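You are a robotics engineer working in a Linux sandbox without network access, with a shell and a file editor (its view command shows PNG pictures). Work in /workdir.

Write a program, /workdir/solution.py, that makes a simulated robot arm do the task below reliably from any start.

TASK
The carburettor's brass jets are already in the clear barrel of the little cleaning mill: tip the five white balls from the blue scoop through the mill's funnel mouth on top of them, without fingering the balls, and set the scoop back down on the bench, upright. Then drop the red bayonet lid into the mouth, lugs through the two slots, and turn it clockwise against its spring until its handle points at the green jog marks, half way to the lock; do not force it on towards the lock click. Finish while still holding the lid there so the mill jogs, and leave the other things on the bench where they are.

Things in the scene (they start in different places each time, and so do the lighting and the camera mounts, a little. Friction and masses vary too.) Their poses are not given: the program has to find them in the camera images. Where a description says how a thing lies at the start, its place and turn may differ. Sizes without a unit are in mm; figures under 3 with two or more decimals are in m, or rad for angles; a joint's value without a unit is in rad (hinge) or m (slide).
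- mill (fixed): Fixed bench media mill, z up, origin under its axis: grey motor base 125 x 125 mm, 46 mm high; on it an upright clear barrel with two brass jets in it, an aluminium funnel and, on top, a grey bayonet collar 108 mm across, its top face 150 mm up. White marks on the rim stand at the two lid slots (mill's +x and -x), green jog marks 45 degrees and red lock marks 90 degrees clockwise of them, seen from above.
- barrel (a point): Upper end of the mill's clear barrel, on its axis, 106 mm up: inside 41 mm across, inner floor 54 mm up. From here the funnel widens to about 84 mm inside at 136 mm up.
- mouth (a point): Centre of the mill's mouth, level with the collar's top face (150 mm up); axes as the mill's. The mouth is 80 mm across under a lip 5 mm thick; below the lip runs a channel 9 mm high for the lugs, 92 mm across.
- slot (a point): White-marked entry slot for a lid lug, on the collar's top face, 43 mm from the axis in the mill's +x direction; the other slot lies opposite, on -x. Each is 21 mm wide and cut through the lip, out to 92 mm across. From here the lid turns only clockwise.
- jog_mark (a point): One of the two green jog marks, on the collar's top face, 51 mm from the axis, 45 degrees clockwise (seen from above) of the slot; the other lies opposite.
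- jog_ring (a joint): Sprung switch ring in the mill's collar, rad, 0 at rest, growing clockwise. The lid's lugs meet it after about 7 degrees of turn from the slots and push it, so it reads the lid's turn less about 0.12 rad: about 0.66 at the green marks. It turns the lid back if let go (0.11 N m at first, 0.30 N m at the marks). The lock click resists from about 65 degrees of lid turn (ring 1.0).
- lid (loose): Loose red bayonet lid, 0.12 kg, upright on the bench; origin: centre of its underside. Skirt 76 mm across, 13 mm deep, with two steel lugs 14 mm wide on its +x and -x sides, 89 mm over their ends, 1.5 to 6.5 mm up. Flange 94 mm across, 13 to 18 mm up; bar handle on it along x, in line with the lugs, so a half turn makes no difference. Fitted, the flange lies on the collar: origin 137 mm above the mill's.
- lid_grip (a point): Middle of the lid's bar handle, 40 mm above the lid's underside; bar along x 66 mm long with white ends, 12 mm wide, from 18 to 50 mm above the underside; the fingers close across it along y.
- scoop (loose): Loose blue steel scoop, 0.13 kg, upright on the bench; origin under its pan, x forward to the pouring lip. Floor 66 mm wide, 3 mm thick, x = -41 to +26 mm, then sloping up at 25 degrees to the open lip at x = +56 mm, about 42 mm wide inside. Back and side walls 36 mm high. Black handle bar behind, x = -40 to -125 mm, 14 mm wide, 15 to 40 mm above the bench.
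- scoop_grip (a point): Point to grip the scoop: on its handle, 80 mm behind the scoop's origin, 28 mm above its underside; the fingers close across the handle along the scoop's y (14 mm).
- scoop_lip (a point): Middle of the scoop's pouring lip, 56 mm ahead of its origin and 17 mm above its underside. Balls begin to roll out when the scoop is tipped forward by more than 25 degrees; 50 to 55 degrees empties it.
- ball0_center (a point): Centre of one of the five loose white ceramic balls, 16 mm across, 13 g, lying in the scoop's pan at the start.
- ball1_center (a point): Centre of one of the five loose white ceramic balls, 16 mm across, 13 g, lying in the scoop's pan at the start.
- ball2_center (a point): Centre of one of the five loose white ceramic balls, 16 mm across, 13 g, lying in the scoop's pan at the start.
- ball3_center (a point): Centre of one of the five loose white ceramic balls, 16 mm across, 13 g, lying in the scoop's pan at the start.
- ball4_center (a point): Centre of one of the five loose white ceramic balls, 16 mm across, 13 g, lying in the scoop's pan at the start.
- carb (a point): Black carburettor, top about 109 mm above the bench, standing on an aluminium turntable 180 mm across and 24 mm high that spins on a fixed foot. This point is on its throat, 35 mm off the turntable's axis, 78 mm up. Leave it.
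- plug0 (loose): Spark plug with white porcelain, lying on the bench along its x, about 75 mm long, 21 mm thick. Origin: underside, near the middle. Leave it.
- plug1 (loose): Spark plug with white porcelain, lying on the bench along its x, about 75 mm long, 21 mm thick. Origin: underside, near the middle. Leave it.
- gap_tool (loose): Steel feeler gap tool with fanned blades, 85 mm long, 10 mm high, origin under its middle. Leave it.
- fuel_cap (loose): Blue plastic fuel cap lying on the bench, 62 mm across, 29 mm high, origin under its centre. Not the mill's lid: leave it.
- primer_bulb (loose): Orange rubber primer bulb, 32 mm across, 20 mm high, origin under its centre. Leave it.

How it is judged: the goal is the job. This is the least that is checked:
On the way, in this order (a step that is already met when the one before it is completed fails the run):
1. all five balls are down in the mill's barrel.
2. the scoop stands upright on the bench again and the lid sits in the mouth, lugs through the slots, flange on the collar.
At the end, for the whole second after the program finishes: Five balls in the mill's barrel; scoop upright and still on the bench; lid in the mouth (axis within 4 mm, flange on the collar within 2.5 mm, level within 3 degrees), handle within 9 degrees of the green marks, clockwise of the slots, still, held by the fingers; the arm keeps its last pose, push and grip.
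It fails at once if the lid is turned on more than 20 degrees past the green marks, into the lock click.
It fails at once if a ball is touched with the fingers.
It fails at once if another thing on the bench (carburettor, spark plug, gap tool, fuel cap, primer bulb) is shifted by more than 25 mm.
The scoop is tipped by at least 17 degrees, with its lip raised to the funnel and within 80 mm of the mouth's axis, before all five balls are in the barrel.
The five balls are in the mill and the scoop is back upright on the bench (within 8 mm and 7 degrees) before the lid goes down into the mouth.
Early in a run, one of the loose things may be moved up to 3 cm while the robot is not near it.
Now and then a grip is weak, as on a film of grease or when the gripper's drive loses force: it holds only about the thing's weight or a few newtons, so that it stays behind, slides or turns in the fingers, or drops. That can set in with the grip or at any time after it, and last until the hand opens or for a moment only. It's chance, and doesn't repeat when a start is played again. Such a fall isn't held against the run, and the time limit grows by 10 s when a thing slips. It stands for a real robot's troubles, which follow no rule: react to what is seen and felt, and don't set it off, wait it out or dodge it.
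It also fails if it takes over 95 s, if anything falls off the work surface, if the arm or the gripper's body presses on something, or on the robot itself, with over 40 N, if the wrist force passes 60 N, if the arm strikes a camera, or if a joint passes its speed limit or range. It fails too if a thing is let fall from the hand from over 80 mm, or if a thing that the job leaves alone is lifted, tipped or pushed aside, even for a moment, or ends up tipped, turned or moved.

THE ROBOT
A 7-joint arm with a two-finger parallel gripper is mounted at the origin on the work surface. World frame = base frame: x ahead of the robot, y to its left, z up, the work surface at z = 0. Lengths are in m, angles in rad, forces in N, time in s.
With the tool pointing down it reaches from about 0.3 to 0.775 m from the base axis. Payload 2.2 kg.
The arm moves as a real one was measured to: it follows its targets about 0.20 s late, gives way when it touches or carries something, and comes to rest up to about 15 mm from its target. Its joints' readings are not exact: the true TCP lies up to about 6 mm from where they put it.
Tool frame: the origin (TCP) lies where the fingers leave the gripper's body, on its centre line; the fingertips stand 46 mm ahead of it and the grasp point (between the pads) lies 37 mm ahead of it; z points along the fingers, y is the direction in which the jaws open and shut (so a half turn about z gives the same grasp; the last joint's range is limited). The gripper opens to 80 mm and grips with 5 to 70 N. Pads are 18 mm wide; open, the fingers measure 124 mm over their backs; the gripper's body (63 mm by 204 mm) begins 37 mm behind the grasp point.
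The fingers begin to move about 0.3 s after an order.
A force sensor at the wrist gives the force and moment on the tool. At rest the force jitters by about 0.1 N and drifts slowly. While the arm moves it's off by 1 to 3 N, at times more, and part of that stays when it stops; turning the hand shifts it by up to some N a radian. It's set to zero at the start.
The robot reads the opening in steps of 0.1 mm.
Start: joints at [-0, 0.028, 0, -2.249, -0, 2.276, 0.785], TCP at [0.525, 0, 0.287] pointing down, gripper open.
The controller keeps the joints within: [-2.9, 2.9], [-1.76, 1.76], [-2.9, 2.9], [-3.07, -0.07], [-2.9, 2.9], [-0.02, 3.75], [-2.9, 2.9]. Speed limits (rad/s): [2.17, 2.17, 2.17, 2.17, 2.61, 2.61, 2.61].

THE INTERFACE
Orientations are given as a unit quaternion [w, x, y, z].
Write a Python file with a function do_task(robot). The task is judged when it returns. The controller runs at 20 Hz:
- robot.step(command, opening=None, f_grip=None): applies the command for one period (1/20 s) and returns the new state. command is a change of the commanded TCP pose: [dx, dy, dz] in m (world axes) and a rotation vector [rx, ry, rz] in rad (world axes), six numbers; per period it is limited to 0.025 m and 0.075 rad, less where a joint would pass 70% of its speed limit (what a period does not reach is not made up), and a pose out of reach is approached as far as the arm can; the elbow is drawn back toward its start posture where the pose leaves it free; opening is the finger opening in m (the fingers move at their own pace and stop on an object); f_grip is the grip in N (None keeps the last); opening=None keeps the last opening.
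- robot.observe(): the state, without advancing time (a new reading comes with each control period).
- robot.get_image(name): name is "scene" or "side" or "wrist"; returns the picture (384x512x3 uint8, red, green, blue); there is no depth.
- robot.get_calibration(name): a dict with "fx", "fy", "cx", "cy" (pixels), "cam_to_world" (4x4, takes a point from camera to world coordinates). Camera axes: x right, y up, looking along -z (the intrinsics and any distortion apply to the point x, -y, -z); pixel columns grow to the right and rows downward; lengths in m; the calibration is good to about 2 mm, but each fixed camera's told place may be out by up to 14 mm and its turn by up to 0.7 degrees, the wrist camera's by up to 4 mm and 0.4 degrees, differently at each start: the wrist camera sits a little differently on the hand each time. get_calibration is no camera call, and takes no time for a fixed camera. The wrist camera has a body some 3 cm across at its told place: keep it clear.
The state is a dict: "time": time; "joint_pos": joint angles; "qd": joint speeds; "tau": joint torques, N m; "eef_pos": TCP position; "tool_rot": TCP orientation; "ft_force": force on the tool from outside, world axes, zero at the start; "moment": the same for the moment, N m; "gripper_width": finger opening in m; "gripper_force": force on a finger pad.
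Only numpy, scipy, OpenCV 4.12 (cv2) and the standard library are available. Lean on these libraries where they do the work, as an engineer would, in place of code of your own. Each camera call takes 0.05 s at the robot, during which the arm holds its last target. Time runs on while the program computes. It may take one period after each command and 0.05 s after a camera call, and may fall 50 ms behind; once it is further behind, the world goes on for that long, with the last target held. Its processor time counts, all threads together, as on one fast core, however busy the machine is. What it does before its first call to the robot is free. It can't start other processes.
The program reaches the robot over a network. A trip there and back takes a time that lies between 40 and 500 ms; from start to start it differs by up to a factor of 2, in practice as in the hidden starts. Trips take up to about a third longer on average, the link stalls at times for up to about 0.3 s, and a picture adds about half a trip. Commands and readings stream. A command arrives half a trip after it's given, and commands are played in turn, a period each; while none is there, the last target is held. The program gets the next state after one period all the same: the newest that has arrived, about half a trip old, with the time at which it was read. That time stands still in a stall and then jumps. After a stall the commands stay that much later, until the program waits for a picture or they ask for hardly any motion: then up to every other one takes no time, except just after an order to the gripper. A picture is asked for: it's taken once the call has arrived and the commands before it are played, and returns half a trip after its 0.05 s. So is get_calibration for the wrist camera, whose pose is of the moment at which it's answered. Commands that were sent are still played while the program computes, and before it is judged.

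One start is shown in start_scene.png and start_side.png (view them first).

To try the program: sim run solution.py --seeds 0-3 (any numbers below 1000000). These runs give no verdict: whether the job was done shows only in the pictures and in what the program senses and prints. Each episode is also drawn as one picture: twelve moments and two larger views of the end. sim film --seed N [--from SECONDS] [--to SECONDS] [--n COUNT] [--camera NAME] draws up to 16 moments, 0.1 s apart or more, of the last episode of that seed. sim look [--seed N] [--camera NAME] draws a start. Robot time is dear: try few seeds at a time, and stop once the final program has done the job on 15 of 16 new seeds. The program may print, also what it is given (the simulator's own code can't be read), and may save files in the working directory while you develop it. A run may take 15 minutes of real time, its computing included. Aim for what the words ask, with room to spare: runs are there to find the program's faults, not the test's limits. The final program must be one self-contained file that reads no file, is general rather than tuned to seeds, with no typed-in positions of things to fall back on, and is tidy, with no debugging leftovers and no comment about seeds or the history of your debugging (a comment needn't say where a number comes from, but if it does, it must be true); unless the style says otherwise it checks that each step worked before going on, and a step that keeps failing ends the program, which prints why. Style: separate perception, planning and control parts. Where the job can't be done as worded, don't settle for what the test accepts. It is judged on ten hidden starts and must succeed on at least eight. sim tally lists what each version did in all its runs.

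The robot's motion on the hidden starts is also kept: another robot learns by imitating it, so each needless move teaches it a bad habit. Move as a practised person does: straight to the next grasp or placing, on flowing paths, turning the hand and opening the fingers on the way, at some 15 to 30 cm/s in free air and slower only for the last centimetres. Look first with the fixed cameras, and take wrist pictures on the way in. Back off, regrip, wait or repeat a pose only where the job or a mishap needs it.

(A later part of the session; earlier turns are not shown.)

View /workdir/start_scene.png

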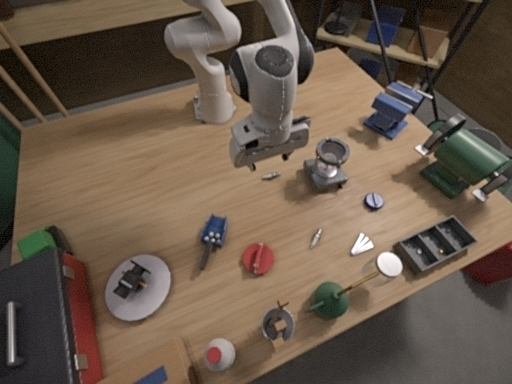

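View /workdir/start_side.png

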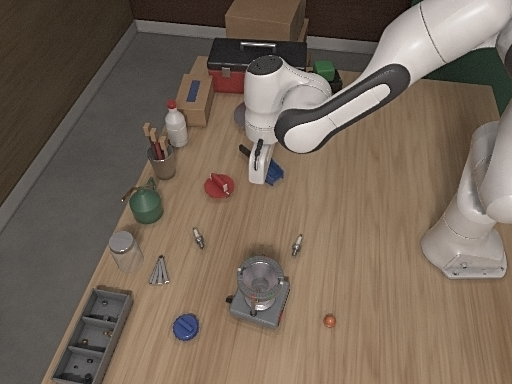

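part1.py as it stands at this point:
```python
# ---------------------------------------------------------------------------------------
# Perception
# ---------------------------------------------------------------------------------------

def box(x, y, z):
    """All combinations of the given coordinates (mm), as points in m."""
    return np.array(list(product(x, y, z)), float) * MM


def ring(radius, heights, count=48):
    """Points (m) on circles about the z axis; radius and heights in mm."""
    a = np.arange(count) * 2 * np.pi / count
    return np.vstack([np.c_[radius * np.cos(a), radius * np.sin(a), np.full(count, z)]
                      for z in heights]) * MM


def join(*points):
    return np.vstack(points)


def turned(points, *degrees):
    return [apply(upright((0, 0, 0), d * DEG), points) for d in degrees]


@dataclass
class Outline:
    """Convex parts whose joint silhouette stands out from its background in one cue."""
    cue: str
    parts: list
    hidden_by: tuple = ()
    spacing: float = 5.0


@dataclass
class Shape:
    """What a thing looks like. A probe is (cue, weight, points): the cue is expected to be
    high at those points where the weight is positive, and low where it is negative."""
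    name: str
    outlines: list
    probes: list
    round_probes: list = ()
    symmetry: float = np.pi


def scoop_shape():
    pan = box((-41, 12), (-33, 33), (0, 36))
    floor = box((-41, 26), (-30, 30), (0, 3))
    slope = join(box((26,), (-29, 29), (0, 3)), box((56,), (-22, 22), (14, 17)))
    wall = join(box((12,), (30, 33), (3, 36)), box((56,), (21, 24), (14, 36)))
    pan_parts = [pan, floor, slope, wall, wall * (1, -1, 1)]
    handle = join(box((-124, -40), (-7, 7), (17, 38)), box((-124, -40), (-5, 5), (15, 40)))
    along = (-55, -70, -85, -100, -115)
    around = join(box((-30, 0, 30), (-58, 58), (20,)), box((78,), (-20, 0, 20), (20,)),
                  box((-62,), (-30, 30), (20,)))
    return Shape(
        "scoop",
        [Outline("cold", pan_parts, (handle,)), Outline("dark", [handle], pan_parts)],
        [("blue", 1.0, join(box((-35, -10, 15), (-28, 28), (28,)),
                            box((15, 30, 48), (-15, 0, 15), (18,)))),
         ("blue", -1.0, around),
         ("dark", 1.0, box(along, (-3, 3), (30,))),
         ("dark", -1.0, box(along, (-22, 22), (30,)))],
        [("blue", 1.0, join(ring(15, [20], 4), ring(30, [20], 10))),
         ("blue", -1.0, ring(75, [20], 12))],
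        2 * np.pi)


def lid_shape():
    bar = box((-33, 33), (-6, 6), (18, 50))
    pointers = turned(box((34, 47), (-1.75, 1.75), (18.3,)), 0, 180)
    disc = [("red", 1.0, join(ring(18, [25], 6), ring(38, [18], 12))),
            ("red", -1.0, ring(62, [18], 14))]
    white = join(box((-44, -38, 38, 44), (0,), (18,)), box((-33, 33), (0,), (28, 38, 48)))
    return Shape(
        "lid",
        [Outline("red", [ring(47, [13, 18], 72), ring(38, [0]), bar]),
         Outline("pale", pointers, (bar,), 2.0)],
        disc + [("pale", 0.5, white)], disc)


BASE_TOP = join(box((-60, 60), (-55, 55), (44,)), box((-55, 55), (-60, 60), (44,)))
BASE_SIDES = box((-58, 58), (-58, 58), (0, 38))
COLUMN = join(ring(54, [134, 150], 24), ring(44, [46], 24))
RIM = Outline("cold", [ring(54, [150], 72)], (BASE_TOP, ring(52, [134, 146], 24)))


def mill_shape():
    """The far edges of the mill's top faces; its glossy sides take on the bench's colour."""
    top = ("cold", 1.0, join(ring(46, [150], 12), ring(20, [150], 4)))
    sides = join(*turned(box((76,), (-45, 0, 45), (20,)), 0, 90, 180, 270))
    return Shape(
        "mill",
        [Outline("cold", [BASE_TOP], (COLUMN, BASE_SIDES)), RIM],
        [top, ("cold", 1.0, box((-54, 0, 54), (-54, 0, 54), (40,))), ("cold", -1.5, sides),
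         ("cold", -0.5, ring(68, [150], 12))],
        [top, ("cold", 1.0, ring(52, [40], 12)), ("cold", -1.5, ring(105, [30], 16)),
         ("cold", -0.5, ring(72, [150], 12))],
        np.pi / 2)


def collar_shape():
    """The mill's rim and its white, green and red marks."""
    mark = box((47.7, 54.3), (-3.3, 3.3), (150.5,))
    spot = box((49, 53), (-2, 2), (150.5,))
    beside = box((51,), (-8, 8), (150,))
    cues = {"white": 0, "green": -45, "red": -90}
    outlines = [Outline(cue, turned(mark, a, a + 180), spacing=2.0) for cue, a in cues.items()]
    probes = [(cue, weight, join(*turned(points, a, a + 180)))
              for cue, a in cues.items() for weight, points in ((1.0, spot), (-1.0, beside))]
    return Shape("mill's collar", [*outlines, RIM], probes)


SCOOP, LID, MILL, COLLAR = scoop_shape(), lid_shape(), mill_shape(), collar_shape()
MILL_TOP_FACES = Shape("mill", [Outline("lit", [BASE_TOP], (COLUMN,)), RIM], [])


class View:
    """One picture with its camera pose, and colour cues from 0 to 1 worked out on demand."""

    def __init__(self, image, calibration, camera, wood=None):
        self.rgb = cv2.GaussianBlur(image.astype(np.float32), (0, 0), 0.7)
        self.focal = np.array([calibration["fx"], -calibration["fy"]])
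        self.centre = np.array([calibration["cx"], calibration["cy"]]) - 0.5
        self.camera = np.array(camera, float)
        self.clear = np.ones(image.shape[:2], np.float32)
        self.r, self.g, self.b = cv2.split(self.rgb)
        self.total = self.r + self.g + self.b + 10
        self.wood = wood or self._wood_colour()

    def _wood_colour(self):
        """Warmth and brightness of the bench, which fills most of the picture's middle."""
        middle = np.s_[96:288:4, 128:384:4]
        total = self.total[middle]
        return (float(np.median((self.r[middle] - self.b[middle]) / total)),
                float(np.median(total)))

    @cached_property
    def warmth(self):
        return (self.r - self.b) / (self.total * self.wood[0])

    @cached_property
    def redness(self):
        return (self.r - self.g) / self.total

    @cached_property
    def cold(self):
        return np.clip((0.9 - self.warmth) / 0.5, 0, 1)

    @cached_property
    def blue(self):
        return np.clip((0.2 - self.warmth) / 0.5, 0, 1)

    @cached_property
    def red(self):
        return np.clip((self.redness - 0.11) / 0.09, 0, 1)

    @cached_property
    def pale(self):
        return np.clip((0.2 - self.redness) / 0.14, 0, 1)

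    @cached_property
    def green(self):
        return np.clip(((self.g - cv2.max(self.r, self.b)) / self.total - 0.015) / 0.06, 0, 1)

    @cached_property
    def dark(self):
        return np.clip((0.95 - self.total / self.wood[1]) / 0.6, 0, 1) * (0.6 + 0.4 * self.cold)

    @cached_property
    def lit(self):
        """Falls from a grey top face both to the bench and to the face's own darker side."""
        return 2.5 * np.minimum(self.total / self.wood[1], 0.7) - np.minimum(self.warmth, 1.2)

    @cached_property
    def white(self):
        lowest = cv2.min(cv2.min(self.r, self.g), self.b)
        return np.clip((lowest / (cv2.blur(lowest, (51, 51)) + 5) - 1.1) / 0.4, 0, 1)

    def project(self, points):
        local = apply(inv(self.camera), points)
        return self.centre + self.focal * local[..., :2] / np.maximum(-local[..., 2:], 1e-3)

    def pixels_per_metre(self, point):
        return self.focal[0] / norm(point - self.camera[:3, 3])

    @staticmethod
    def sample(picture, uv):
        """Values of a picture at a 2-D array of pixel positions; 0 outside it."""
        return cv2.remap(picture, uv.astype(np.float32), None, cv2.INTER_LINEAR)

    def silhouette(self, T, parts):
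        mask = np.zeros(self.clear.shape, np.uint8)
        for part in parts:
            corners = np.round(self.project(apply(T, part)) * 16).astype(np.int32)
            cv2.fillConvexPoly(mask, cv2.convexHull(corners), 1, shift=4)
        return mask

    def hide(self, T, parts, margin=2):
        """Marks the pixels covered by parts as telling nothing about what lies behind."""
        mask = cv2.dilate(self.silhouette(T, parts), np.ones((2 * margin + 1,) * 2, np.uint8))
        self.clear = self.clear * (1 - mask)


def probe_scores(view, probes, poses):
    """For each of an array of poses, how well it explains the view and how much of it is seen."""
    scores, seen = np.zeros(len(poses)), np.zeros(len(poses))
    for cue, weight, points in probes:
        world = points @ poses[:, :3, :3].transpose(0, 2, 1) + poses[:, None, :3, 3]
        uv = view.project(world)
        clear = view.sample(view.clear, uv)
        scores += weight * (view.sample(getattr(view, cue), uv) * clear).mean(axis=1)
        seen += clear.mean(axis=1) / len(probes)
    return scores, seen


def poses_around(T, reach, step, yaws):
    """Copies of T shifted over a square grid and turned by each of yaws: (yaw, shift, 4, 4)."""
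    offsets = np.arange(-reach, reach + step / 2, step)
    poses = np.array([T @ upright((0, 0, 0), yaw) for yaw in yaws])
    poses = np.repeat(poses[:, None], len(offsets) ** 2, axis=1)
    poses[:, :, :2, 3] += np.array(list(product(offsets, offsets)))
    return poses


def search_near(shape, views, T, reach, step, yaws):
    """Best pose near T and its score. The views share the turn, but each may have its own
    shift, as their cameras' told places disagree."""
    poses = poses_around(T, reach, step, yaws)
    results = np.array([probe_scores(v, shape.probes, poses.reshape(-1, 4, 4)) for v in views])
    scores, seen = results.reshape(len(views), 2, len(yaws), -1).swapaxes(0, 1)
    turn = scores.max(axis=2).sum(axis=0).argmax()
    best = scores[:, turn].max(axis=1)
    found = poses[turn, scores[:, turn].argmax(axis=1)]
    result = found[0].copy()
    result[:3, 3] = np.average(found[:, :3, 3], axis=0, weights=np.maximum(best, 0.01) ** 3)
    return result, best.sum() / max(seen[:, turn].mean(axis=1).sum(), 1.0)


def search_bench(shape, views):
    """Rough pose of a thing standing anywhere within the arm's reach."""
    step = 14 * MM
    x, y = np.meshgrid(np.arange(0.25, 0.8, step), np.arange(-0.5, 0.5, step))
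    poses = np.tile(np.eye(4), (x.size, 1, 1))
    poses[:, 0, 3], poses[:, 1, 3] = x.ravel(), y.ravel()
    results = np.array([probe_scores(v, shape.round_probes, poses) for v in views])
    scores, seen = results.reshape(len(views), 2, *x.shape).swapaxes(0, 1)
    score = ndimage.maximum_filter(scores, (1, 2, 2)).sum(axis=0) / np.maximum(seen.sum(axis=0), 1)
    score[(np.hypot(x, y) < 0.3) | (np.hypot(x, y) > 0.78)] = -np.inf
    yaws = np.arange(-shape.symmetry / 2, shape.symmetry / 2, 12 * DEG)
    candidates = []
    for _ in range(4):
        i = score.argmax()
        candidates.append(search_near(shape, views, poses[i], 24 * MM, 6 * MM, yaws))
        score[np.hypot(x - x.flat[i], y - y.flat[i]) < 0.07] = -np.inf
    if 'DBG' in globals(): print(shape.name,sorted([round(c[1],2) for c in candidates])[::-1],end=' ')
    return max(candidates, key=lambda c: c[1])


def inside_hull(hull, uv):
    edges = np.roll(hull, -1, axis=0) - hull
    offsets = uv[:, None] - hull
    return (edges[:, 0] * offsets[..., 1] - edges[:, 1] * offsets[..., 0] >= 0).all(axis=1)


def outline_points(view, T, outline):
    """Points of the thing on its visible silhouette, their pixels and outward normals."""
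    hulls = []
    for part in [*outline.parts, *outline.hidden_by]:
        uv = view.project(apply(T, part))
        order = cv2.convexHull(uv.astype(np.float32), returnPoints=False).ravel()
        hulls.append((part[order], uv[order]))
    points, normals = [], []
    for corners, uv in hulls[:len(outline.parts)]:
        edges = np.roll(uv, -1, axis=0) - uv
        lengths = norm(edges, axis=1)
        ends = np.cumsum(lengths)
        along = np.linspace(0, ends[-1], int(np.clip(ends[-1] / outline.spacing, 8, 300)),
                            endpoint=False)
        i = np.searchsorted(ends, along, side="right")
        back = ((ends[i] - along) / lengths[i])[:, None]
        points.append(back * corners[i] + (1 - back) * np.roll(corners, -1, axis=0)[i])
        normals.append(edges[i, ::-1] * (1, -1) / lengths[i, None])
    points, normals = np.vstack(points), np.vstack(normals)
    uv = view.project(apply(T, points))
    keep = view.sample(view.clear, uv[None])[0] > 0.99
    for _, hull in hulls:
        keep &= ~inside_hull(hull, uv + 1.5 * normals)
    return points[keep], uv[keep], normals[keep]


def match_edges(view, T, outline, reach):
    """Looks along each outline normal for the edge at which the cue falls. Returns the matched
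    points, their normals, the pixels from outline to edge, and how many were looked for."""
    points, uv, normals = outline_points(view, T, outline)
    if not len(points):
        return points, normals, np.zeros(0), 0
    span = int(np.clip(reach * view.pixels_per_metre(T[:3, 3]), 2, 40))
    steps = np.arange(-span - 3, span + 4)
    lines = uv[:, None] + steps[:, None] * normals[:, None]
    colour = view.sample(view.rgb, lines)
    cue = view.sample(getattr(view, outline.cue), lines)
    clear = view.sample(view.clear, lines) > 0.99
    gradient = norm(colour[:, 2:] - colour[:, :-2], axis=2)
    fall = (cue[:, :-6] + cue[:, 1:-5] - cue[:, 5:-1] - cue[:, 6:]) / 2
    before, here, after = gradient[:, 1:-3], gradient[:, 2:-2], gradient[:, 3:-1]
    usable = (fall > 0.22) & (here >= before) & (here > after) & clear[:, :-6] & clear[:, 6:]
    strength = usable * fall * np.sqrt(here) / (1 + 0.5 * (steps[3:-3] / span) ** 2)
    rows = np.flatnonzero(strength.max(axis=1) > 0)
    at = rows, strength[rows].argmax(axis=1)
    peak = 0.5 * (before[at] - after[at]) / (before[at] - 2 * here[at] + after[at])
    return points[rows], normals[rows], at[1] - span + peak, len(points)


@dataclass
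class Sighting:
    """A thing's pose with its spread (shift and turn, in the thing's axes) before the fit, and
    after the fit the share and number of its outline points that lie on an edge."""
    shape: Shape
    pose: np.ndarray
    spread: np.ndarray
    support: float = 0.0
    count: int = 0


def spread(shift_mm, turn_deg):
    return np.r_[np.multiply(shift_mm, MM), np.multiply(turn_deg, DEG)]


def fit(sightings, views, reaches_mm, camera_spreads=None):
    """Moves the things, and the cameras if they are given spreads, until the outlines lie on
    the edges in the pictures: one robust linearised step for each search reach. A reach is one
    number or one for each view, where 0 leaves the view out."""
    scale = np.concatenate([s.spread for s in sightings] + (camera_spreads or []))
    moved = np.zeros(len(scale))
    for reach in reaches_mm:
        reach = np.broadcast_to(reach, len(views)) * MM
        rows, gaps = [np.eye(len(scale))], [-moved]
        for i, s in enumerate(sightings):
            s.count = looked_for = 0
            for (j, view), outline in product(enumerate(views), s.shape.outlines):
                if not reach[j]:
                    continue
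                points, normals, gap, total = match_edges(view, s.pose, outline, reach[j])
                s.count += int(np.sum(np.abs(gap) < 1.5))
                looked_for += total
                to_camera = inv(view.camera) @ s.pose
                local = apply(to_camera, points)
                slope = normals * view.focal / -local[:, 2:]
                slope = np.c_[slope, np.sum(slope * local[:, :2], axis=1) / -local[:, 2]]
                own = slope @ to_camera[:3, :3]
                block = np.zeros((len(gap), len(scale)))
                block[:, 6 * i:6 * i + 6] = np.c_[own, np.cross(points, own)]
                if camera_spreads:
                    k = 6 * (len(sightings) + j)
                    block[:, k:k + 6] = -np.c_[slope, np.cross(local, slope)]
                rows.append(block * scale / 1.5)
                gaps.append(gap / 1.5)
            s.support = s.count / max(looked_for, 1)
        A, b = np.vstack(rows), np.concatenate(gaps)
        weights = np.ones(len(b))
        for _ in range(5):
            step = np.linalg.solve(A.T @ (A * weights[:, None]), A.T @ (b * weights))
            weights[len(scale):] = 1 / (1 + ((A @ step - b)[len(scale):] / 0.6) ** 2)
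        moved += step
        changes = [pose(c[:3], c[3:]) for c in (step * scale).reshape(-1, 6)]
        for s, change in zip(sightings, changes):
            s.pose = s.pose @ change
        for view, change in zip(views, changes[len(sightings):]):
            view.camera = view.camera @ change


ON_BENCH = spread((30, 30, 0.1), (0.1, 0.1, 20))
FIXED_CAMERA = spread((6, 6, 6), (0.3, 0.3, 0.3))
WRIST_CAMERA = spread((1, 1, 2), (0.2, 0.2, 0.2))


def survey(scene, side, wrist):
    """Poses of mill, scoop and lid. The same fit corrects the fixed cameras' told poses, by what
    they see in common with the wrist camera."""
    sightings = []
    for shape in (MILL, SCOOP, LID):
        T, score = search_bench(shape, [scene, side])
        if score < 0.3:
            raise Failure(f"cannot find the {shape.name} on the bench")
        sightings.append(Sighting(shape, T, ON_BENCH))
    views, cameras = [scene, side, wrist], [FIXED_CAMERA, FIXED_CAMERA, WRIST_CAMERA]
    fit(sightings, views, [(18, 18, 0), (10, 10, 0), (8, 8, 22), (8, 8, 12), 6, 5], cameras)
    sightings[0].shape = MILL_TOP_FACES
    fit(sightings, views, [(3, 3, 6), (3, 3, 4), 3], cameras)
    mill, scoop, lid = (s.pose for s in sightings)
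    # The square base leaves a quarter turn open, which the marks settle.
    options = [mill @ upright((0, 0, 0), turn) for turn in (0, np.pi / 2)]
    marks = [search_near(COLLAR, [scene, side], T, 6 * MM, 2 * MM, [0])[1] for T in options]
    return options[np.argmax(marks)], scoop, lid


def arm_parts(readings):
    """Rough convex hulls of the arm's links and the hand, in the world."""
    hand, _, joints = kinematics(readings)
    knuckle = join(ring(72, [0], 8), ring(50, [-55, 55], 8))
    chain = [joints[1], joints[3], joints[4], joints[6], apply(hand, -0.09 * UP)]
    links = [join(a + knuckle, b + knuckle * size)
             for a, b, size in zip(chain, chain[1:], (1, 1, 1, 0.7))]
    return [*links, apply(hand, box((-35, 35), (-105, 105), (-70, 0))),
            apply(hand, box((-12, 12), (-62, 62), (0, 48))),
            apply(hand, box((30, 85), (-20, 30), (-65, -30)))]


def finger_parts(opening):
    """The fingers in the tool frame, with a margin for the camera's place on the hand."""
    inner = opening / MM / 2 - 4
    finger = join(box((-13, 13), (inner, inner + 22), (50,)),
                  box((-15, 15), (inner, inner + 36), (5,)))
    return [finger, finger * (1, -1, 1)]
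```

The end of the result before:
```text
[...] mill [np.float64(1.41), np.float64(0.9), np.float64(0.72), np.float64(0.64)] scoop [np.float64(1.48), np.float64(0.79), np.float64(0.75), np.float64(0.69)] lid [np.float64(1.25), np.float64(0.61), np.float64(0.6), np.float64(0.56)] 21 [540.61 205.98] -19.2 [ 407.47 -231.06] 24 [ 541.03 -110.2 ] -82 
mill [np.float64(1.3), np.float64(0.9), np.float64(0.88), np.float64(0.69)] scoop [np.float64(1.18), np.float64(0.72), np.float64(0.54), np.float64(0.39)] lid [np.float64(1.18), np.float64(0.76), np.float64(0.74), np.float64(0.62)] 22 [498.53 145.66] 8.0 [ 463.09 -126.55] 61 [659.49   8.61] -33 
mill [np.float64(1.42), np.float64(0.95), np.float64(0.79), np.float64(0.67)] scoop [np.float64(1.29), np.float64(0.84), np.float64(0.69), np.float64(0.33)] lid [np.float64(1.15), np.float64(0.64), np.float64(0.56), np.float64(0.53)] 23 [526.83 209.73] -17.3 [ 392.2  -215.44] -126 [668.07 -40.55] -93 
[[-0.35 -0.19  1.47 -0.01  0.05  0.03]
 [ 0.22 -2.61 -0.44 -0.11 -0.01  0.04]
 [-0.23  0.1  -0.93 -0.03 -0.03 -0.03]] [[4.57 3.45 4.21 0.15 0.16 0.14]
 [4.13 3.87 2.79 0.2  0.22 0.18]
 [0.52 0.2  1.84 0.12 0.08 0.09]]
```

```bash
cd /workdir; python3 - <<'E'
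s=open('part1.py').read()
s=s.replace('''    if 'DBG' in globals(): print(shape.name,sorted([round(c[1],2) for c in candidates])[::-1],end=' ')\n''','')
s=s.replace('''        [("blue", 1.0, join(box((-35, -10, 15), (-28, 28), (28,)),
                            box((15, 30, 48), (-15, 0, 15), (18,)))),
         ("blue", -1.0, around),
''','''        [("blue", 0.6, inside), ("cold", 0.8, inside), ("blue", -0.6, around),
         ("cold", -0.4, around),
''').replace('''    along = (-55''','''    inside = join(box((-36, -10, 15), (-28, 28), (28,)), box((32, 49), (-15, 0, 15), (18,)))
    along = (-55''')
s+='''def find_standing(shape, view, expected):
    """A thing standing within some centimetres of the expected pose, or None."""
    yaws = np.arange(-24, 25, 8) if shape is SCOOP else np.arange(-90, 90, 8)
    T, _ = search_near(shape, [view], expected, 42 * MM, 6 * MM, yaws * DEG)
    seen = Sighting(shape, T, spread((20, 20, 3), (0.4, 0.4, 15)))
    fit([seen], [view], (9, 6, 4, 2.5, 2))
    return seen.pose if seen.support > 0.45 and seen.count > 40 else None


def find_held(shape, view, expected, pivot):
    """A thing between the fingers, which may have slid, or swung about the pivot; or None."""
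    swings = [pose(pivot) @ pitched(a * DEG) @ pose(-pivot) for a in range(-30, 46, 5)]
    poses = np.array([expected @ pose((x * MM, y * MM, z * MM)) @ swing for swing in swings
                      for x, y, z in product((-8, -4, 0, 4, 8), (-3, 0, 3), (-16, -8, 0))])
    results = []
    for T in (expected, poses[probe_scores(view, shape.probes, poses)[0].argmax()]):
        seen = Sighting(shape, T, spread((4, 3, 4), (0.5, 4, 0.5)))
        fit([seen], [view], (6, 4, 2.5, 1.5, 1))
        results.append(seen)
        if seen.support > 0.7:
            break
    seen = max(results, key=lambda s: s.support)
    return seen.pose if seen.support > 0.4 and seen.count > 15 else None


def find_collar(view, expected):
    """The mill's pose from its marks and rim, close up; or None."""
    T, _ = search_near(COLLAR, [view], expected, 12 * MM, 2 * MM, np.arange(-6, 7, 2) * DEG)
    seen = Sighting(COLLAR, T, spread((10, 10, 4), (0.2, 0.2, 10)))
    fit([seen], [view], (4, 3, 2, 1.5, 1))
    return seen.pose if seen.support > 0.5 and seen.count > 25 else None


def ball_area(view, T, region):
    """How many balls' worth of colourless surface shows within a convex region of a blue thing."""
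    mask = view.silhouette(T, [region]) * view.clear
    ball = (mask > 0) & (np.abs(view.warmth - 0.3) < 0.5) & (view.total > 0.4 * view.wood[1])
    radius = 8 * MM * view.pixels_per_metre(apply(T, region.mean(axis=0)))
    core = cv2.getStructuringElement(cv2.MORPH_ELLIPSE, (int(radius) | 1,) * 2)
    return cv2.morphologyEx(ball.astype(np.uint8), cv2.MORPH_OPEN, core).sum() / (np.pi * radius**2)


'''
open('part1.py','w').write(s)
E
cat > part2.py <<'E'
# ---------------------------------------------------------------------------------------
# Planning
# ---------------------------------------------------------------------------------------

PERIOD = 0.05
FAST, MEDIUM, SLOW = 0.28, 0.16, 0.05
TURN_RATE = 1.1
OPENING = 38 * MM
GRIP_FORCE = 65.0
LOOK_HEIGHT = 110 * MM

GRASP_POINT = np.array([0, 0, 37]) * MM
SCOOP_GRIP = np.array([-66, 0, 31]) * MM
SCOOP_LIP = np.array([56, 0, 17]) * MM
LID_GRIP = np.array([0, 0, 37]) * MM
MOUTH_HEIGHT = 150 * MM
SEAT_HEIGHT = 137 * MM
JOG_ANGLE = -45 * DEG
HAND_POINTS = join(box((-32, 0, 32), (-102, -50, 0, 50, 102), (0, -35, -70)),
                   box((52, 82), (-8, 22), (-31, -62)), ring(48, [-100, -150], 8))
SCOOP_POINTS = join(box((-125,), (0,), (15,)), box((-41, 26, 56), (-33, 33), (0,)))


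def glide(start, legs, frame=np.eye(4), blend=0.5):
    """Hand poses, one a period, that carry a frame fixed in the hand through straight legs,
    each (pose of the frame, speed, turn rate), with corners and speed changes rounded off."""
    poses, times = [start @ frame], [0.0]
    for T, speed, rate in legs:
        d = difference(T, poses[-1])
        times.append(times[-1] + max(norm(d[:3]) / speed, norm(d[3:]) / rate, 1e-3))
        poses.append(T)
    poses = np.array(poses)
    window = np.hanning(round(blend / PERIOD) + 2)[1:-1]
    ticks = np.arange(2 - len(window), np.ceil(times[-1] / PERIOD) + len(window))
    t = np.clip(ticks * PERIOD, 0, times[-1])
    quats = Slerp(times, Rotation.from_matrix(poses[:, :3, :3]))(t).as_quat()
    quats[1:] *= np.cumprod(np.sign(np.sum(quats[1:] * quats[:-1], axis=1)))[:, None]
    columns = [np.interp(t, times, poses[:, i, 3]) for i in range(3)] + list(quats.T)
    smooth = np.array([np.convolve(c, window / window.sum(), "valid") for c in columns]).T
    path = np.tile(np.eye(4), (len(smooth), 1, 1))
    path[:, :3, 3] = smooth[:, :3]
    path[:, :3, :3] = Rotation.from_quat(smooth[:, 3:]).as_matrix()
    return path @ inv(frame)


def leg(T, speed, rate=TURN_RATE):
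    return T, speed, rate


def hand_on(point, lean=0.0, flipped=False):
    """The hand's pose in a thing's frame when it grips across the thing's y at the point,
    leaning back by the given angle."""
    down = upright((0, 0, 0), np.pi * flipped) @ pose(rotvec=(np.pi, 0, 0))
    return pose(point) @ pitched(-lean) @ down @ pose(-GRASP_POINT)


def heading_of(hand):
    """Yaw of a hand that points roughly down, within the turn that the last joint can cover."""
    bearing = np.arctan2(hand[1, 3], hand[0, 3]) + 45 * DEG
    return bearing + wrap(yaw_of(hand @ pose(rotvec=(np.pi, 0, 0))) - bearing)


def wrist_can_reach(hand):
    return abs(np.arctan2(hand[1, 3], hand[0, 3]) + 45 * DEG - heading_of(hand)) < 140 * DEG


def clearance(points, T, radius, height):
    """Least distance from points to an upright cylinder standing at T."""
    offsets = points - T[:3, 3]
    return np.maximum(norm(offsets[:, :2], axis=1) - radius, offsets[:, 2] - height).min()


def scoop_grasp(scoop, hand, mill, lid):
    """Leaning the hand back shares the pour's tilt between both sides of the vertical. It leans
    less, or comes the other way round, where the mill or the lid is in the way."""
    def cost(grasp):
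        T = scoop @ grasp
        points = apply(T, HAND_POINTS)
        room = min(clearance(points, mill, 62 * MM, MOUTH_HEIGHT) - 12 * MM,
                   clearance(points, lid, 45 * MM, 50 * MM) - 3 * MM)
        camera_behind = grasp[0, 0] < 0
        return (abs(heading_of(T) - heading_of(hand)) + 0.5 * camera_behind + 3 * tilt_of(
            pitched(20 * DEG) @ grasp @ pose(rotvec=(np.pi, 0, 0)))
            + 500 * max(-room, 0) + 100 * (not wrist_can_reach(T)))

    return min((hand_on(SCOOP_GRIP, lean * DEG, flipped)
                for lean, flipped in product((20, 10, 0), (False, True))), key=cost)


def lid_grasp(lid, hand, mill):
    """Of the two ways round, the one that needs least turning up to the slots."""
    def cost(grasp):
        T = lid @ grasp
        slots = heading_of(seat_for(mill, T, grasp) @ grasp)
        return (abs(heading_of(T) - heading_of(hand)) + abs(slots - heading_of(T))
                + 100 * (not wrist_can_reach(T)))

    return min((hand_on(LID_GRIP, 0, flipped) for flipped in (False, True)), key=cost)


def seat_for(mill, hand, grasp):
    """The fitted lid's pose, of the two the slots allow, nearest the hand's present turn."""
    def cost(seat):
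        ends = seat @ grasp, seat @ upright((0, 0, 0), JOG_ANGLE) @ grasp
        return (abs(heading_of(ends[0]) - heading_of(hand))
                + 100 * (not all(map(wrist_can_reach, ends))))

    return min((mill @ upright(SEAT_HEIGHT * UP, turn) for turn in (0, np.pi)), key=cost)


def scoop_at_mouth(mill, heading, tip_deg, lip_above_mm):
    """The scoop's pose with its lip over the near half of the mouth."""
    lip = upright(mill[:3, 3], heading) @ pose((-15 * MM, 0, MOUTH_HEIGHT + lip_above_mm * MM))
    return lip @ pitched(tip_deg * DEG) @ pose(-SCOOP_LIP)


def ready_to_pour(mill, heading):
    return scoop_at_mouth(mill, heading, 0, 52)


def pour_legs(mill, heading):
    """Tipping about the lip, which sinks towards the mouth as the pan's floor swings clear."""
    return [leg(scoop_at_mouth(mill, heading, tip, above), MEDIUM, rate * DEG)
            for tip, above, rate in ((10, 30, 32), (22, 18, 30), (36, 15, 26), (57, 15, 38))]


def pour_heading(mill, scoop, grasp):
    """The direction of pouring that takes the least travel and turning."""
    def cost(heading):
        start, T = scoop @ grasp, ready_to_pour(mill, heading) @ grasp
        turn = abs(heading_of(T) - heading_of(start))
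        return (norm(T[:2, 3] - start[:2, 3]) / FAST + 0.25 * turn + 0.15 * turn**2
                + 100 * (not wrist_can_reach(T) or turn > 120 * DEG))

    return min(np.arange(0, 360, 5) * DEG, key=cost)


def clear_of_mill(low, high, mill, points):
    """The pose on the way from low to high by which a load, given by its outermost points, must
    have gained its full height to pass over the mill."""
    change = difference(high, low)
    via = low
    for share in np.linspace(0, 0.8, 17):
        T = displaced(low, change * share)
        if norm(apply(T, points)[:, :2] - mill[:2, 3], axis=1).min() < 90 * MM:
            break
        via = T
    return raised(via, high[2, 3] - via[2, 3])


def scoop_route(scoop, over_mill, mill, grasp):
    """Two via poses between the scoop's place on the bench and its place over the mill."""
    above = raised(scoop, 65 * MM)
    return above, clear_of_mill(above, over_mill, mill,
                                join(SCOOP_POINTS, apply(grasp, HAND_POINTS[:45:3])))


def viewpoint(seat, lid, grasp):
    """Where the held lid pauses on its way in, so that the camera sees past it into the mouth."""
    hand = seat @ grasp
    side = np.sign((lid[:3, 3] - seat[:3, 3]) @ hand[:3, 1]) or 1.0
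    return pose(-40 * MM * hand[:3, 0] + 48 * MM * side * hand[:3, 1] + 45 * MM * UP) @ seat


E
cat > part3.py <<'E'
# ---------------------------------------------------------------------------------------
# Control
# ---------------------------------------------------------------------------------------

# How the arm gives way: stiffness in joints and at the TCP, joint friction, unbalanced weight.
JOINT_STIFFNESS = np.diag([40.0, 30, 50, 25, 35, 25, 10])
TCP_STIFFNESS = np.diag([740.0] * 3 + [18.0] * 3)
JOINT_FRICTION = np.array([0.1, 1.0, 0.3, 1.05, 0.86, 0.46, 0.41])
SAG_FORCE = 2.6
ARM_LAG = 0.24
ALL_AXES = np.ones(6)
NO_AXES = np.zeros(6)
YAW_ONLY = np.array([0, 0, 0, 0, 0, 1.0])
METRES_PER_UNIT = np.array([1, 1, 1, 0.15, 0.15, 0.15])
TRIM_LIMIT = spread((8, 8, 8), (2, 2, 4))


class Dropped(Exception):
    """The thing in the hand is gone."""


class Arm:
    """Makes the true hand pose follow a goal: friction and sag are fed forward, and what error
    is left is integrated away."""

    def __init__(self, robot):
        self.robot = robot
        self.trip = 0.1
        self.refresh()
        self.commanded = self.told_pose()
        self.goal = self.hand
        self.history = deque([(self.time, self.goal)], maxlen=60)
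        self.sliding = np.zeros(7)
        self.lead = np.zeros(6)
        self.trim = np.zeros(6)
        self.opening = None
        self.load = 0.0

    def refresh(self, state=None):
        self.state = state or self.robot.observe()
        self.time = self.state["time"]
        self.width = self.state["gripper_width"]
        self.force = np.array(self.state["ft_force"])
        self.hand, self.jacobian, _ = kinematics(np.array(self.state["joint_pos"]))

    def told_pose(self):
        turn = Rotation.from_quat(np.roll(self.state["tool_rot"], -1))
        return pose(self.state["eef_pos"], turn.as_rotvec())

    def speed(self):
        return norm(self.jacobian @ self.state["qd"] * METRES_PER_UNIT)

    def error(self):
        return difference(self.goal, self.hand)

    def _goal_at(self, time):
        return min(self.history, key=lambda entry: abs(entry[0] - time))[1]

    def _feed_forward(self, goal):
        J = self.jacobian
        turn = np.linalg.pinv(J) @ difference(goal, self.goal)
        self.sliding = np.clip(self.sliding + turn / 0.004, -1, 1)
        torque = JOINT_FRICTION * self.sliding + J[2] * (SAG_FORCE + self.load)
        lead = J @ np.linalg.solve(JOINT_STIFFNESS + J.T @ TCP_STIFFNESS @ J, torque)
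        self.lead += 0.3 * (lead - self.lead)

    def _integrate(self, dt, axes):
        """The lag is uncertain, so error along the path counts only when nearly at rest."""
        then = self.time - ARM_LAG - self.trip
        error = difference(self._goal_at(then), self.hand) * METRES_PER_UNIT
        chord = difference(self._goal_at(then + 0.15), self._goal_at(then - 0.25)) * METRES_PER_UNIT
        error -= chord * (chord @ error) / (chord @ chord + (2 * MM) ** 2)
        gain = 1.6 / (1 + (norm(chord) / (40 * MM)) ** 2)
        self.trim = np.clip(self.trim + gain * dt * axes * error / METRES_PER_UNIT,
                            -TRIM_LIMIT, TRIM_LIMIT)

    def step(self, goal, axes=ALL_AXES):
        """One period towards the goal, trimming the given axes."""
        self._feed_forward(goal)
        self.goal = goal
        self.history.append((self.time, goal))
        misreading = difference(self.told_pose(), self.hand)
        change = difference(displaced(goal, misreading + self.lead + self.trim), self.commanded)
        change /= max(1, norm(change[:3]) / 0.024, norm(change[3:]) / 0.07)
        self.commanded = displaced(self.commanded, change)
        before = self.time
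        self.refresh(self.robot.step(change, opening=self.opening, f_grip=GRIP_FORCE))
        self._integrate(min(self.time - before, 0.1), axes)
        if self.load and self.width < 6 * MM:
            raise Dropped

    def follow(self, path, axes=ALL_AXES, max_push=25.0):
        """Runs a path. Stops and returns False if something pushes back too hard."""
        rest = self.force
        for goal in path:
            self.step(goal, axes)
            if norm(self.force - rest) > max_push:
                return False
        return True

    def move(self, *legs, frame=np.eye(4), **options):
        if not self.follow(glide(self.goal, legs, frame), **options):
            self.follow(glide(self.goal, [leg(self.hand, MEDIUM)], blend=0.1), NO_AXES, np.inf)
            raise Failure("the hand ran into something")

    def hold(self, seconds, until=lambda: False, axes=ALL_AXES):
        """Keeps the goal until the condition is met, which it reports, or the time is up."""
        for _ in range(round(seconds / PERIOD)):
            if until():
                return True
            self.step(self.goal, axes)
        return until()

    def settle(self, speed=4 * MM, axes=ALL_AXES):
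        self.hold(ARM_LAG, axes=axes)
        self.hold(1.0, lambda: self.speed() < speed, axes)

    def grip(self, thickness):
        """Closes the fingers and reports whether they stopped on a bar of that thickness."""
        self.opening = 0.0
        widths = deque(maxlen=2)

        def shut():
            widths.append((self.time, self.width))
            (t0, w0), (t1, w1) = widths[0], widths[-1]
            return t1 > t0 and w1 < OPENING - 6 * MM and abs(w1 - w0) < 0.3 * MM

        self.hold(2.5, shut, NO_AXES)
        return abs(self.width - thickness) < 2.5 * MM

    def release(self):
        self.load = 0.0
        self.opening = OPENING
        wider = min(self.width + 2 * MM, OPENING - 3 * MM)
        if not self.hold(2.0, lambda: self.width > wider, NO_AXES):
            raise Failure("the fingers do not open")


class Cameras:
    """Takes pictures and pairs them with the best known camera pose."""

    def __init__(self, robot, arm):
        self.robot, self.arm = robot, arm
        self.calibration = {name: robot.get_calibration(name) for name in ("scene", "side", "wrist")}
        arm.refresh()
        self.fixed_pose = {name: self.calibration[name]["cam_to_world"] for name in ("scene", "side")}
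        self.mount = inv(arm.told_pose()) @ self.calibration["wrist"]["cam_to_world"]
        self.wood = {}
        self.durations = []

    def _shoot(self, name):
        """A picture and the joint readings at which it was taken, shortly before it arrived."""
        arm, asked = self.arm, self.arm.time
        image = self.robot.get_image(name)
        arm.refresh()
        self.durations.append(arm.time - asked)
        arm.trip = max(np.median(self.durations) - PERIOD, 0.06) / 1.5
        delay = 0.02 + 0.4 * arm.trip
        return image, np.array(arm.state["joint_pos"]) - delay * np.array(arm.state["qd"])

    def _view(self, name, image, camera):
        view = View(image, self.calibration[name], camera, self.wood.get(name))
        self.wood[name] = view.wood
        return view

    def fixed(self, name):
        image, readings = self._shoot(name)
        view = self._view(name, image, self.fixed_pose[name])
        view.hide(np.eye(4), arm_parts(readings), 3)
        return view

    def wrist(self):
        """The wrist view and the hand's pose in it."""
        image, readings = self._shoot("wrist")
        hand = kinematics(readings)[0]
        view = self._view("wrist", image, hand @ self.mount)
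        view.hide(hand, finger_parts(self.arm.width))
        return view, hand


E
cat > part4.py <<'E'
# ---------------------------------------------------------------------------------------
# The task
# ---------------------------------------------------------------------------------------

ATTEMPTS = 4


class Job:
    def __init__(self, robot):
        self.arm = Arm(robot)
        self.cameras = Cameras(robot, self.arm)
        scene, side = self.cameras.fixed("scene"), self.cameras.fixed("side")
        self.mill, self.scoop, self.lid = survey(scene, side, self.cameras.wrist()[0])
        self.cameras.fixed_pose = {"scene": scene.camera, "side": side.camera}

    def say(self, text):
        print(f"{self.arm.time:5.1f} s  {text}")

    def reach(self, shape, expected, grasp):
        arm = self.arm
        arm.opening = OPENING
        arm.move(leg(raised(expected @ grasp, LOOK_HEIGHT), FAST))
        view, hand = self.cameras.wrist()
        T = find_standing(shape, view, expected)
        if T is None:
            raise Failure(f"no {shape.name}")
        T = upright(T[:3, 3], yaw_of(expected) + wrap(yaw_of(T) - yaw_of(expected), shape.symmetry))
        self.say(f"{shape.name} off by {difference(T, expected) * 1e3}")
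        arm.move(leg(raised(T @ grasp, 40 * MM), MEDIUM), leg(raised(T @ grasp, 15 * MM), 0.1), leg(T @ grasp, SLOW))
        ok = arm.grip(14 * MM if shape is SCOOP else 12 * MM)
        self.say(f"grip {ok} {arm.width} {arm.error() * 1e3}")
        return T

    def held(self, shape, grasp, pivot):
        view, hand = self.cameras.wrist()
        T = find_held(shape, view, hand @ inv(grasp), pivot)
        self.say(f"held {None if T is None else difference(grasp @ inv(hand) @ T, np.eye(4)) * 1e3}")
        return view, hand, T

    def run(self):
        arm, mill = self.arm, self.mill
        grasp = scoop_grasp(self.scoop, arm.goal, mill, self.lid)
        scoop = self.reach(SCOOP, self.scoop, grasp)
        arm.load = 1.9
        heading = pour_heading(mill, scoop, grasp)
        ready = ready_to_pour(mill, heading)
        above, via = scoop_route(scoop, ready, mill, grasp)
        pivot = inv(grasp) @ pose(SCOOP_GRIP)
        frame = inv(grasp)
        arm.move(leg(raised(scoop, 25 * MM), 0.08), frame=frame)
        self.held(SCOOP, grasp, SCOOP_GRIP)
        arm.move(leg(above, MEDIUM), leg(via, FAST), leg(ready, 0.2), frame=frame)
        self.held(SCOOP, grasp, SCOOP_GRIP)
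        arm.move(*pour_legs(mill, heading), frame=frame)
        arm.load = 1.3
        arm.hold(0.3)
        self.say(f"poured {arm.error() * 1e3}")
        arm.move(leg(scoop_at_mouth(mill, heading, 30, 35), MEDIUM), leg(ready, FAST), leg(via, FAST), leg(above, FAST),
                 leg(raised(scoop, 15 * MM), MEDIUM), leg(raised(scoop, -2 * MM), SLOW), frame=frame)
        arm.release()
        arm.move(leg(raised(scoop @ grasp, LOOK_HEIGHT), FAST))
        view, _ = self.cameras.wrist()
        T = find_standing(SCOOP, view, scoop)
        self.say(f"scoop down {None if T is None else difference(T, scoop) * 1e3}")
        grasp = lid_grasp(self.lid, arm.goal, mill)
        lid = self.reach(LID, self.lid, grasp)
        arm.load = 1.2
        frame = inv(grasp)
        seat = seat_for(mill, arm.goal, grasp)
        look = viewpoint(seat, lid, grasp)
        above = raised(lid, 50 * MM)
        arm.move(leg(above, MEDIUM), leg(clear_of_mill(above, look, mill, ring(47, [0], 12)), FAST), leg(look, 0.2), frame=frame)
        arm.settle(15 * MM)
        view, hand, T = self.held(LID, grasp, LID_GRIP)
        view.hide(T, LID.outlines[0].parts, 3)
        M = find_collar(view, mill)
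        self.say(f"mill {difference(M, mill) * 1e3}")
        mill = upright(M[:3, 3], yaw_of(M))
        frame = inv(hand) @ T
        seat = seat_for(mill, arm.goal, grasp)
        arm.move(leg(raised(seat, 32 * MM), 0.12), leg(raised(seat, 20 * MM), SLOW), leg(raised(seat, 12 * MM), 0.025), frame=frame)
        self.say(f"at mouth {difference(arm.hand @ frame, seat) * 1e3}")
        arm.move(leg(raised(seat, -4 * MM), 0.04), frame=frame, axes=NO_AXES)
        arm.settle(axes=NO_AXES)
        self.say(f"seated {difference(arm.hand @ frame, seat) * 1e3} {arm.force}")
        if (arm.hand @ frame)[2, 3] > seat[2, 3] + 4 * MM:
            raise Failure("not seated")
        arm.move(leg(raised(seat, -4 * MM) @ upright((0, 0, 0), JOG_ANGLE), SLOW, 0.7), frame=frame, axes=YAW_ONLY)
        arm.settle(axes=YAW_ONLY)
        self.say(f"turned {difference(arm.hand @ frame, seat) * 1e3} {arm.force} {arm.width}")
        view, hand, T = self.held(LID, inv(frame), LID_GRIP)
        view.hide(T, LID.outlines[0].parts, 3)


def do_task(robot):
    try:
        Job(robot).run()
    except Failure as reason:
        print(f"Stopped: {reason}.")
E
cat > devtail.py <<'E'

# ---- development logging (not part of the solution) ----
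import pickle as _pk, time as _tm, traceback as _tb
np.set_printoptions(precision=1, suppress=True, linewidth=200)
_task = do_task
_L = dict(log=[], shots=[], views=[], said=[])
class _Spy:
    def __init__(s, r): s.r = r
    def observe(s): return s.r.observe()
    def get_calibration(s, n): return s.r.get_calibration(n)
    def step(s, c, opening=None, f_grip=None):
        opening, f_grip = _fault(s, opening, f_grip)
        st = s.r.step(c, opening=opening, f_grip=f_grip); a = _L['arm']
        _L['log'].append((st, a.goal, a.trim.copy(), a.lead.copy(), opening, a.load)); return st
    def get_image(s, n):
        im = s.r.get_image(n); _L['shots'].append((n, im, s.r.observe(), len(_L['log']))); return im
def _fault(s, o, f): return o, f
_ai = Arm.__init__
def _ai2(s, r): _L['arm'] = s; _ai(s, r)
Arm.__init__ = _ai2
_ci = Cameras.__init__
def _ci2(s, r, a): _L['cams'] = s; _ci(s, r, a)
Cameras.__init__ = _ci2
_fit = fit
def fit(sg, views, *a, **k):
    before = [s.pose.copy() for s in sg]
    _fit(sg, views, *a, **k)
    _L['views'].append((len(_L['shots']) - 1, [(s.shape.name, b, s.pose, s.support, s.count) for s, b in zip(sg, before)], [v.camera for v in views]))
def do_task(robot):
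    try: _task(_Spy(robot))
    except Exception: print(_tb.format_exc())
    c = _L.pop('cams'); _L.pop('arm'); _L.update(cal=c.calibration, mount=c.mount, wood=c.wood, fixed=c.fixed_pose)
    _L['end'] = {n: robot.get_image(n) for n in ('wrist', 'side')}
    k = int(abs(c.calibration['scene']['cam_to_world'][0][3]) * 1e6); print('KEY', k)
    _pk.dump(_L, open(f'data/r{k}.pkl', 'wb'))
E
cat > go.sh <<'E'
#!/bin/bash
cat part0.py part1.py part2.py part3.py part4.py > solution.py; cp solution.py S.py
cat solution.py devtail.py $2 > dev.py
sim run dev.py --seeds $1 > last.log; cat last.log >> all.log
python3 - <<'P'
import re,os
t=open('last.log').read()
for m in re.finditer(r'seed (\d+): (?:(?!\nseed ).)*?KEY (\d+)',t,re.S): os.replace(f'data/r{m[2]}.pkl',f'data/run{m[1]}.pkl')
P
grep -v -E "KEY|printed:" last.log
E
chmod +x go.sh; ./go.sh 0,5
```

```text
seed 0: ran (29.76 s, 0.28 s of it while the program computed)
  peaks (forces smoothed over 0.04 s; joint_speed as a share of its limit): {'wrist_N': 5.1, 'joint_speed': 0.66}
      2.4 s  scoop off by [ 2.6 -3.4 -0.  -0.1  0.1 -0.6]
      4.6 s  grip True 0.013673 [-1.2  0.8 -2.1  7.5 -2.3 -5.8]
      5.6 s  held [  1.4   2.1  -0.4  -5.4 -38.9  -0.6]
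      8.3 s  held [ -0.1   1.6   0.1  -2.9 -21.5  -4.1]
     10.9 s  poured [  6.3   1.6  -0.4  -4.  -27.4   1. ]
     16.1 s  scoop down [ 3.7  2.7  8.3  0.   4.3 -3.1]
     17.4 s  lid off by [  9.7 -15.4   0.    0.   -0.   12.5]
     19.8 s  grip True 0.011616 [-1.6  0.7 -0.1  5.9  0.6 -3.4]
     22.7 s  held [ -4.4  -1.9   1.   -2.8 -20.8   6.8]
     22.7 s  mill [ 1.6 -2.6  2.4 -0.4 -1.2  7.6]
     24.3 s  at mouth [ -2.7  -3.3  14.1  -1.3   9.9 -20. ]
     25.5 s  seated [ -0.2  -0.5  -1.    2.   -0.5 -17.1] [ 1.3 -0.7  1.7]
     27.7 s  turned [  -0.     1.1   -0.9   -1.8    5.7 -752.2] [ 3.8 -3.5  1. ] 0.011616
     28.1 s  held [-0.3  0.1  0.1  2.7 18.3  4.3]
seed 5: ran (29.03 s, 0.46 s of it while the program computed)
  peaks (forces smoothed over 0.04 s; joint_speed as a share of its limit): {'wrist_N': 3.94, 'joint_speed': 0.7}
      3.2 s  scoop off by [-1.7  3.3 -2.9 -0.3 -0.1 15.4]
      5.5 s  grip True 0.013794 [ -5.2   0.3  -1.9 -12.9   4.2   3.9]
      6.5 s  held [-0.6  1.3 -0.8  2.3 45.7 33.3]
      8.5 s  held [-0.2  1.1 -0.7  0.5 33.1 31.4]
     11.1 s  poured [-1.1 -1.4  1.7 -8.9 10.2  0.2]
     15.8 s  scoop down [1.8 2.4 8.8 2.1 2.  3.8]
     17.3 s  lid off by [-25.6  17.5  -2.6   0.    0.   -8.5]
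     19.6 s  grip True 0.011616 [-0.1  0.5 -0.2  2.9 -1.1  1.9]
     22.0 s  held [ -0.7   1.    0.2   1.3 -10.7  -3.9]
     22.0 s  mill [ -8.    5.8  -0.8  -0.2   0.8 -11.5]
     23.7 s  at mouth [ -0.2  -4.6  16.8 -13.7  -7.3  -0.9]
     24.9 s  seated [  0.2  -1.4  -1.2  -5.9  -6.2 -15.1] [ 1.2 -4.6 -0.1]
     26.9 s  turned [   2.5    0.5   -0.7   13.2    4.3 -765.5] [-0.3 -4.1  0.2] 0.011616
     27.2 s  held [-0.4  0.3  0.6  1.6 14.1  6.4]
seed 0 drawn, picture: /workdir/pics/film_32_0.png
seed 5 drawn, picture: /workdir/pics/film_32_5.png
2 run
```

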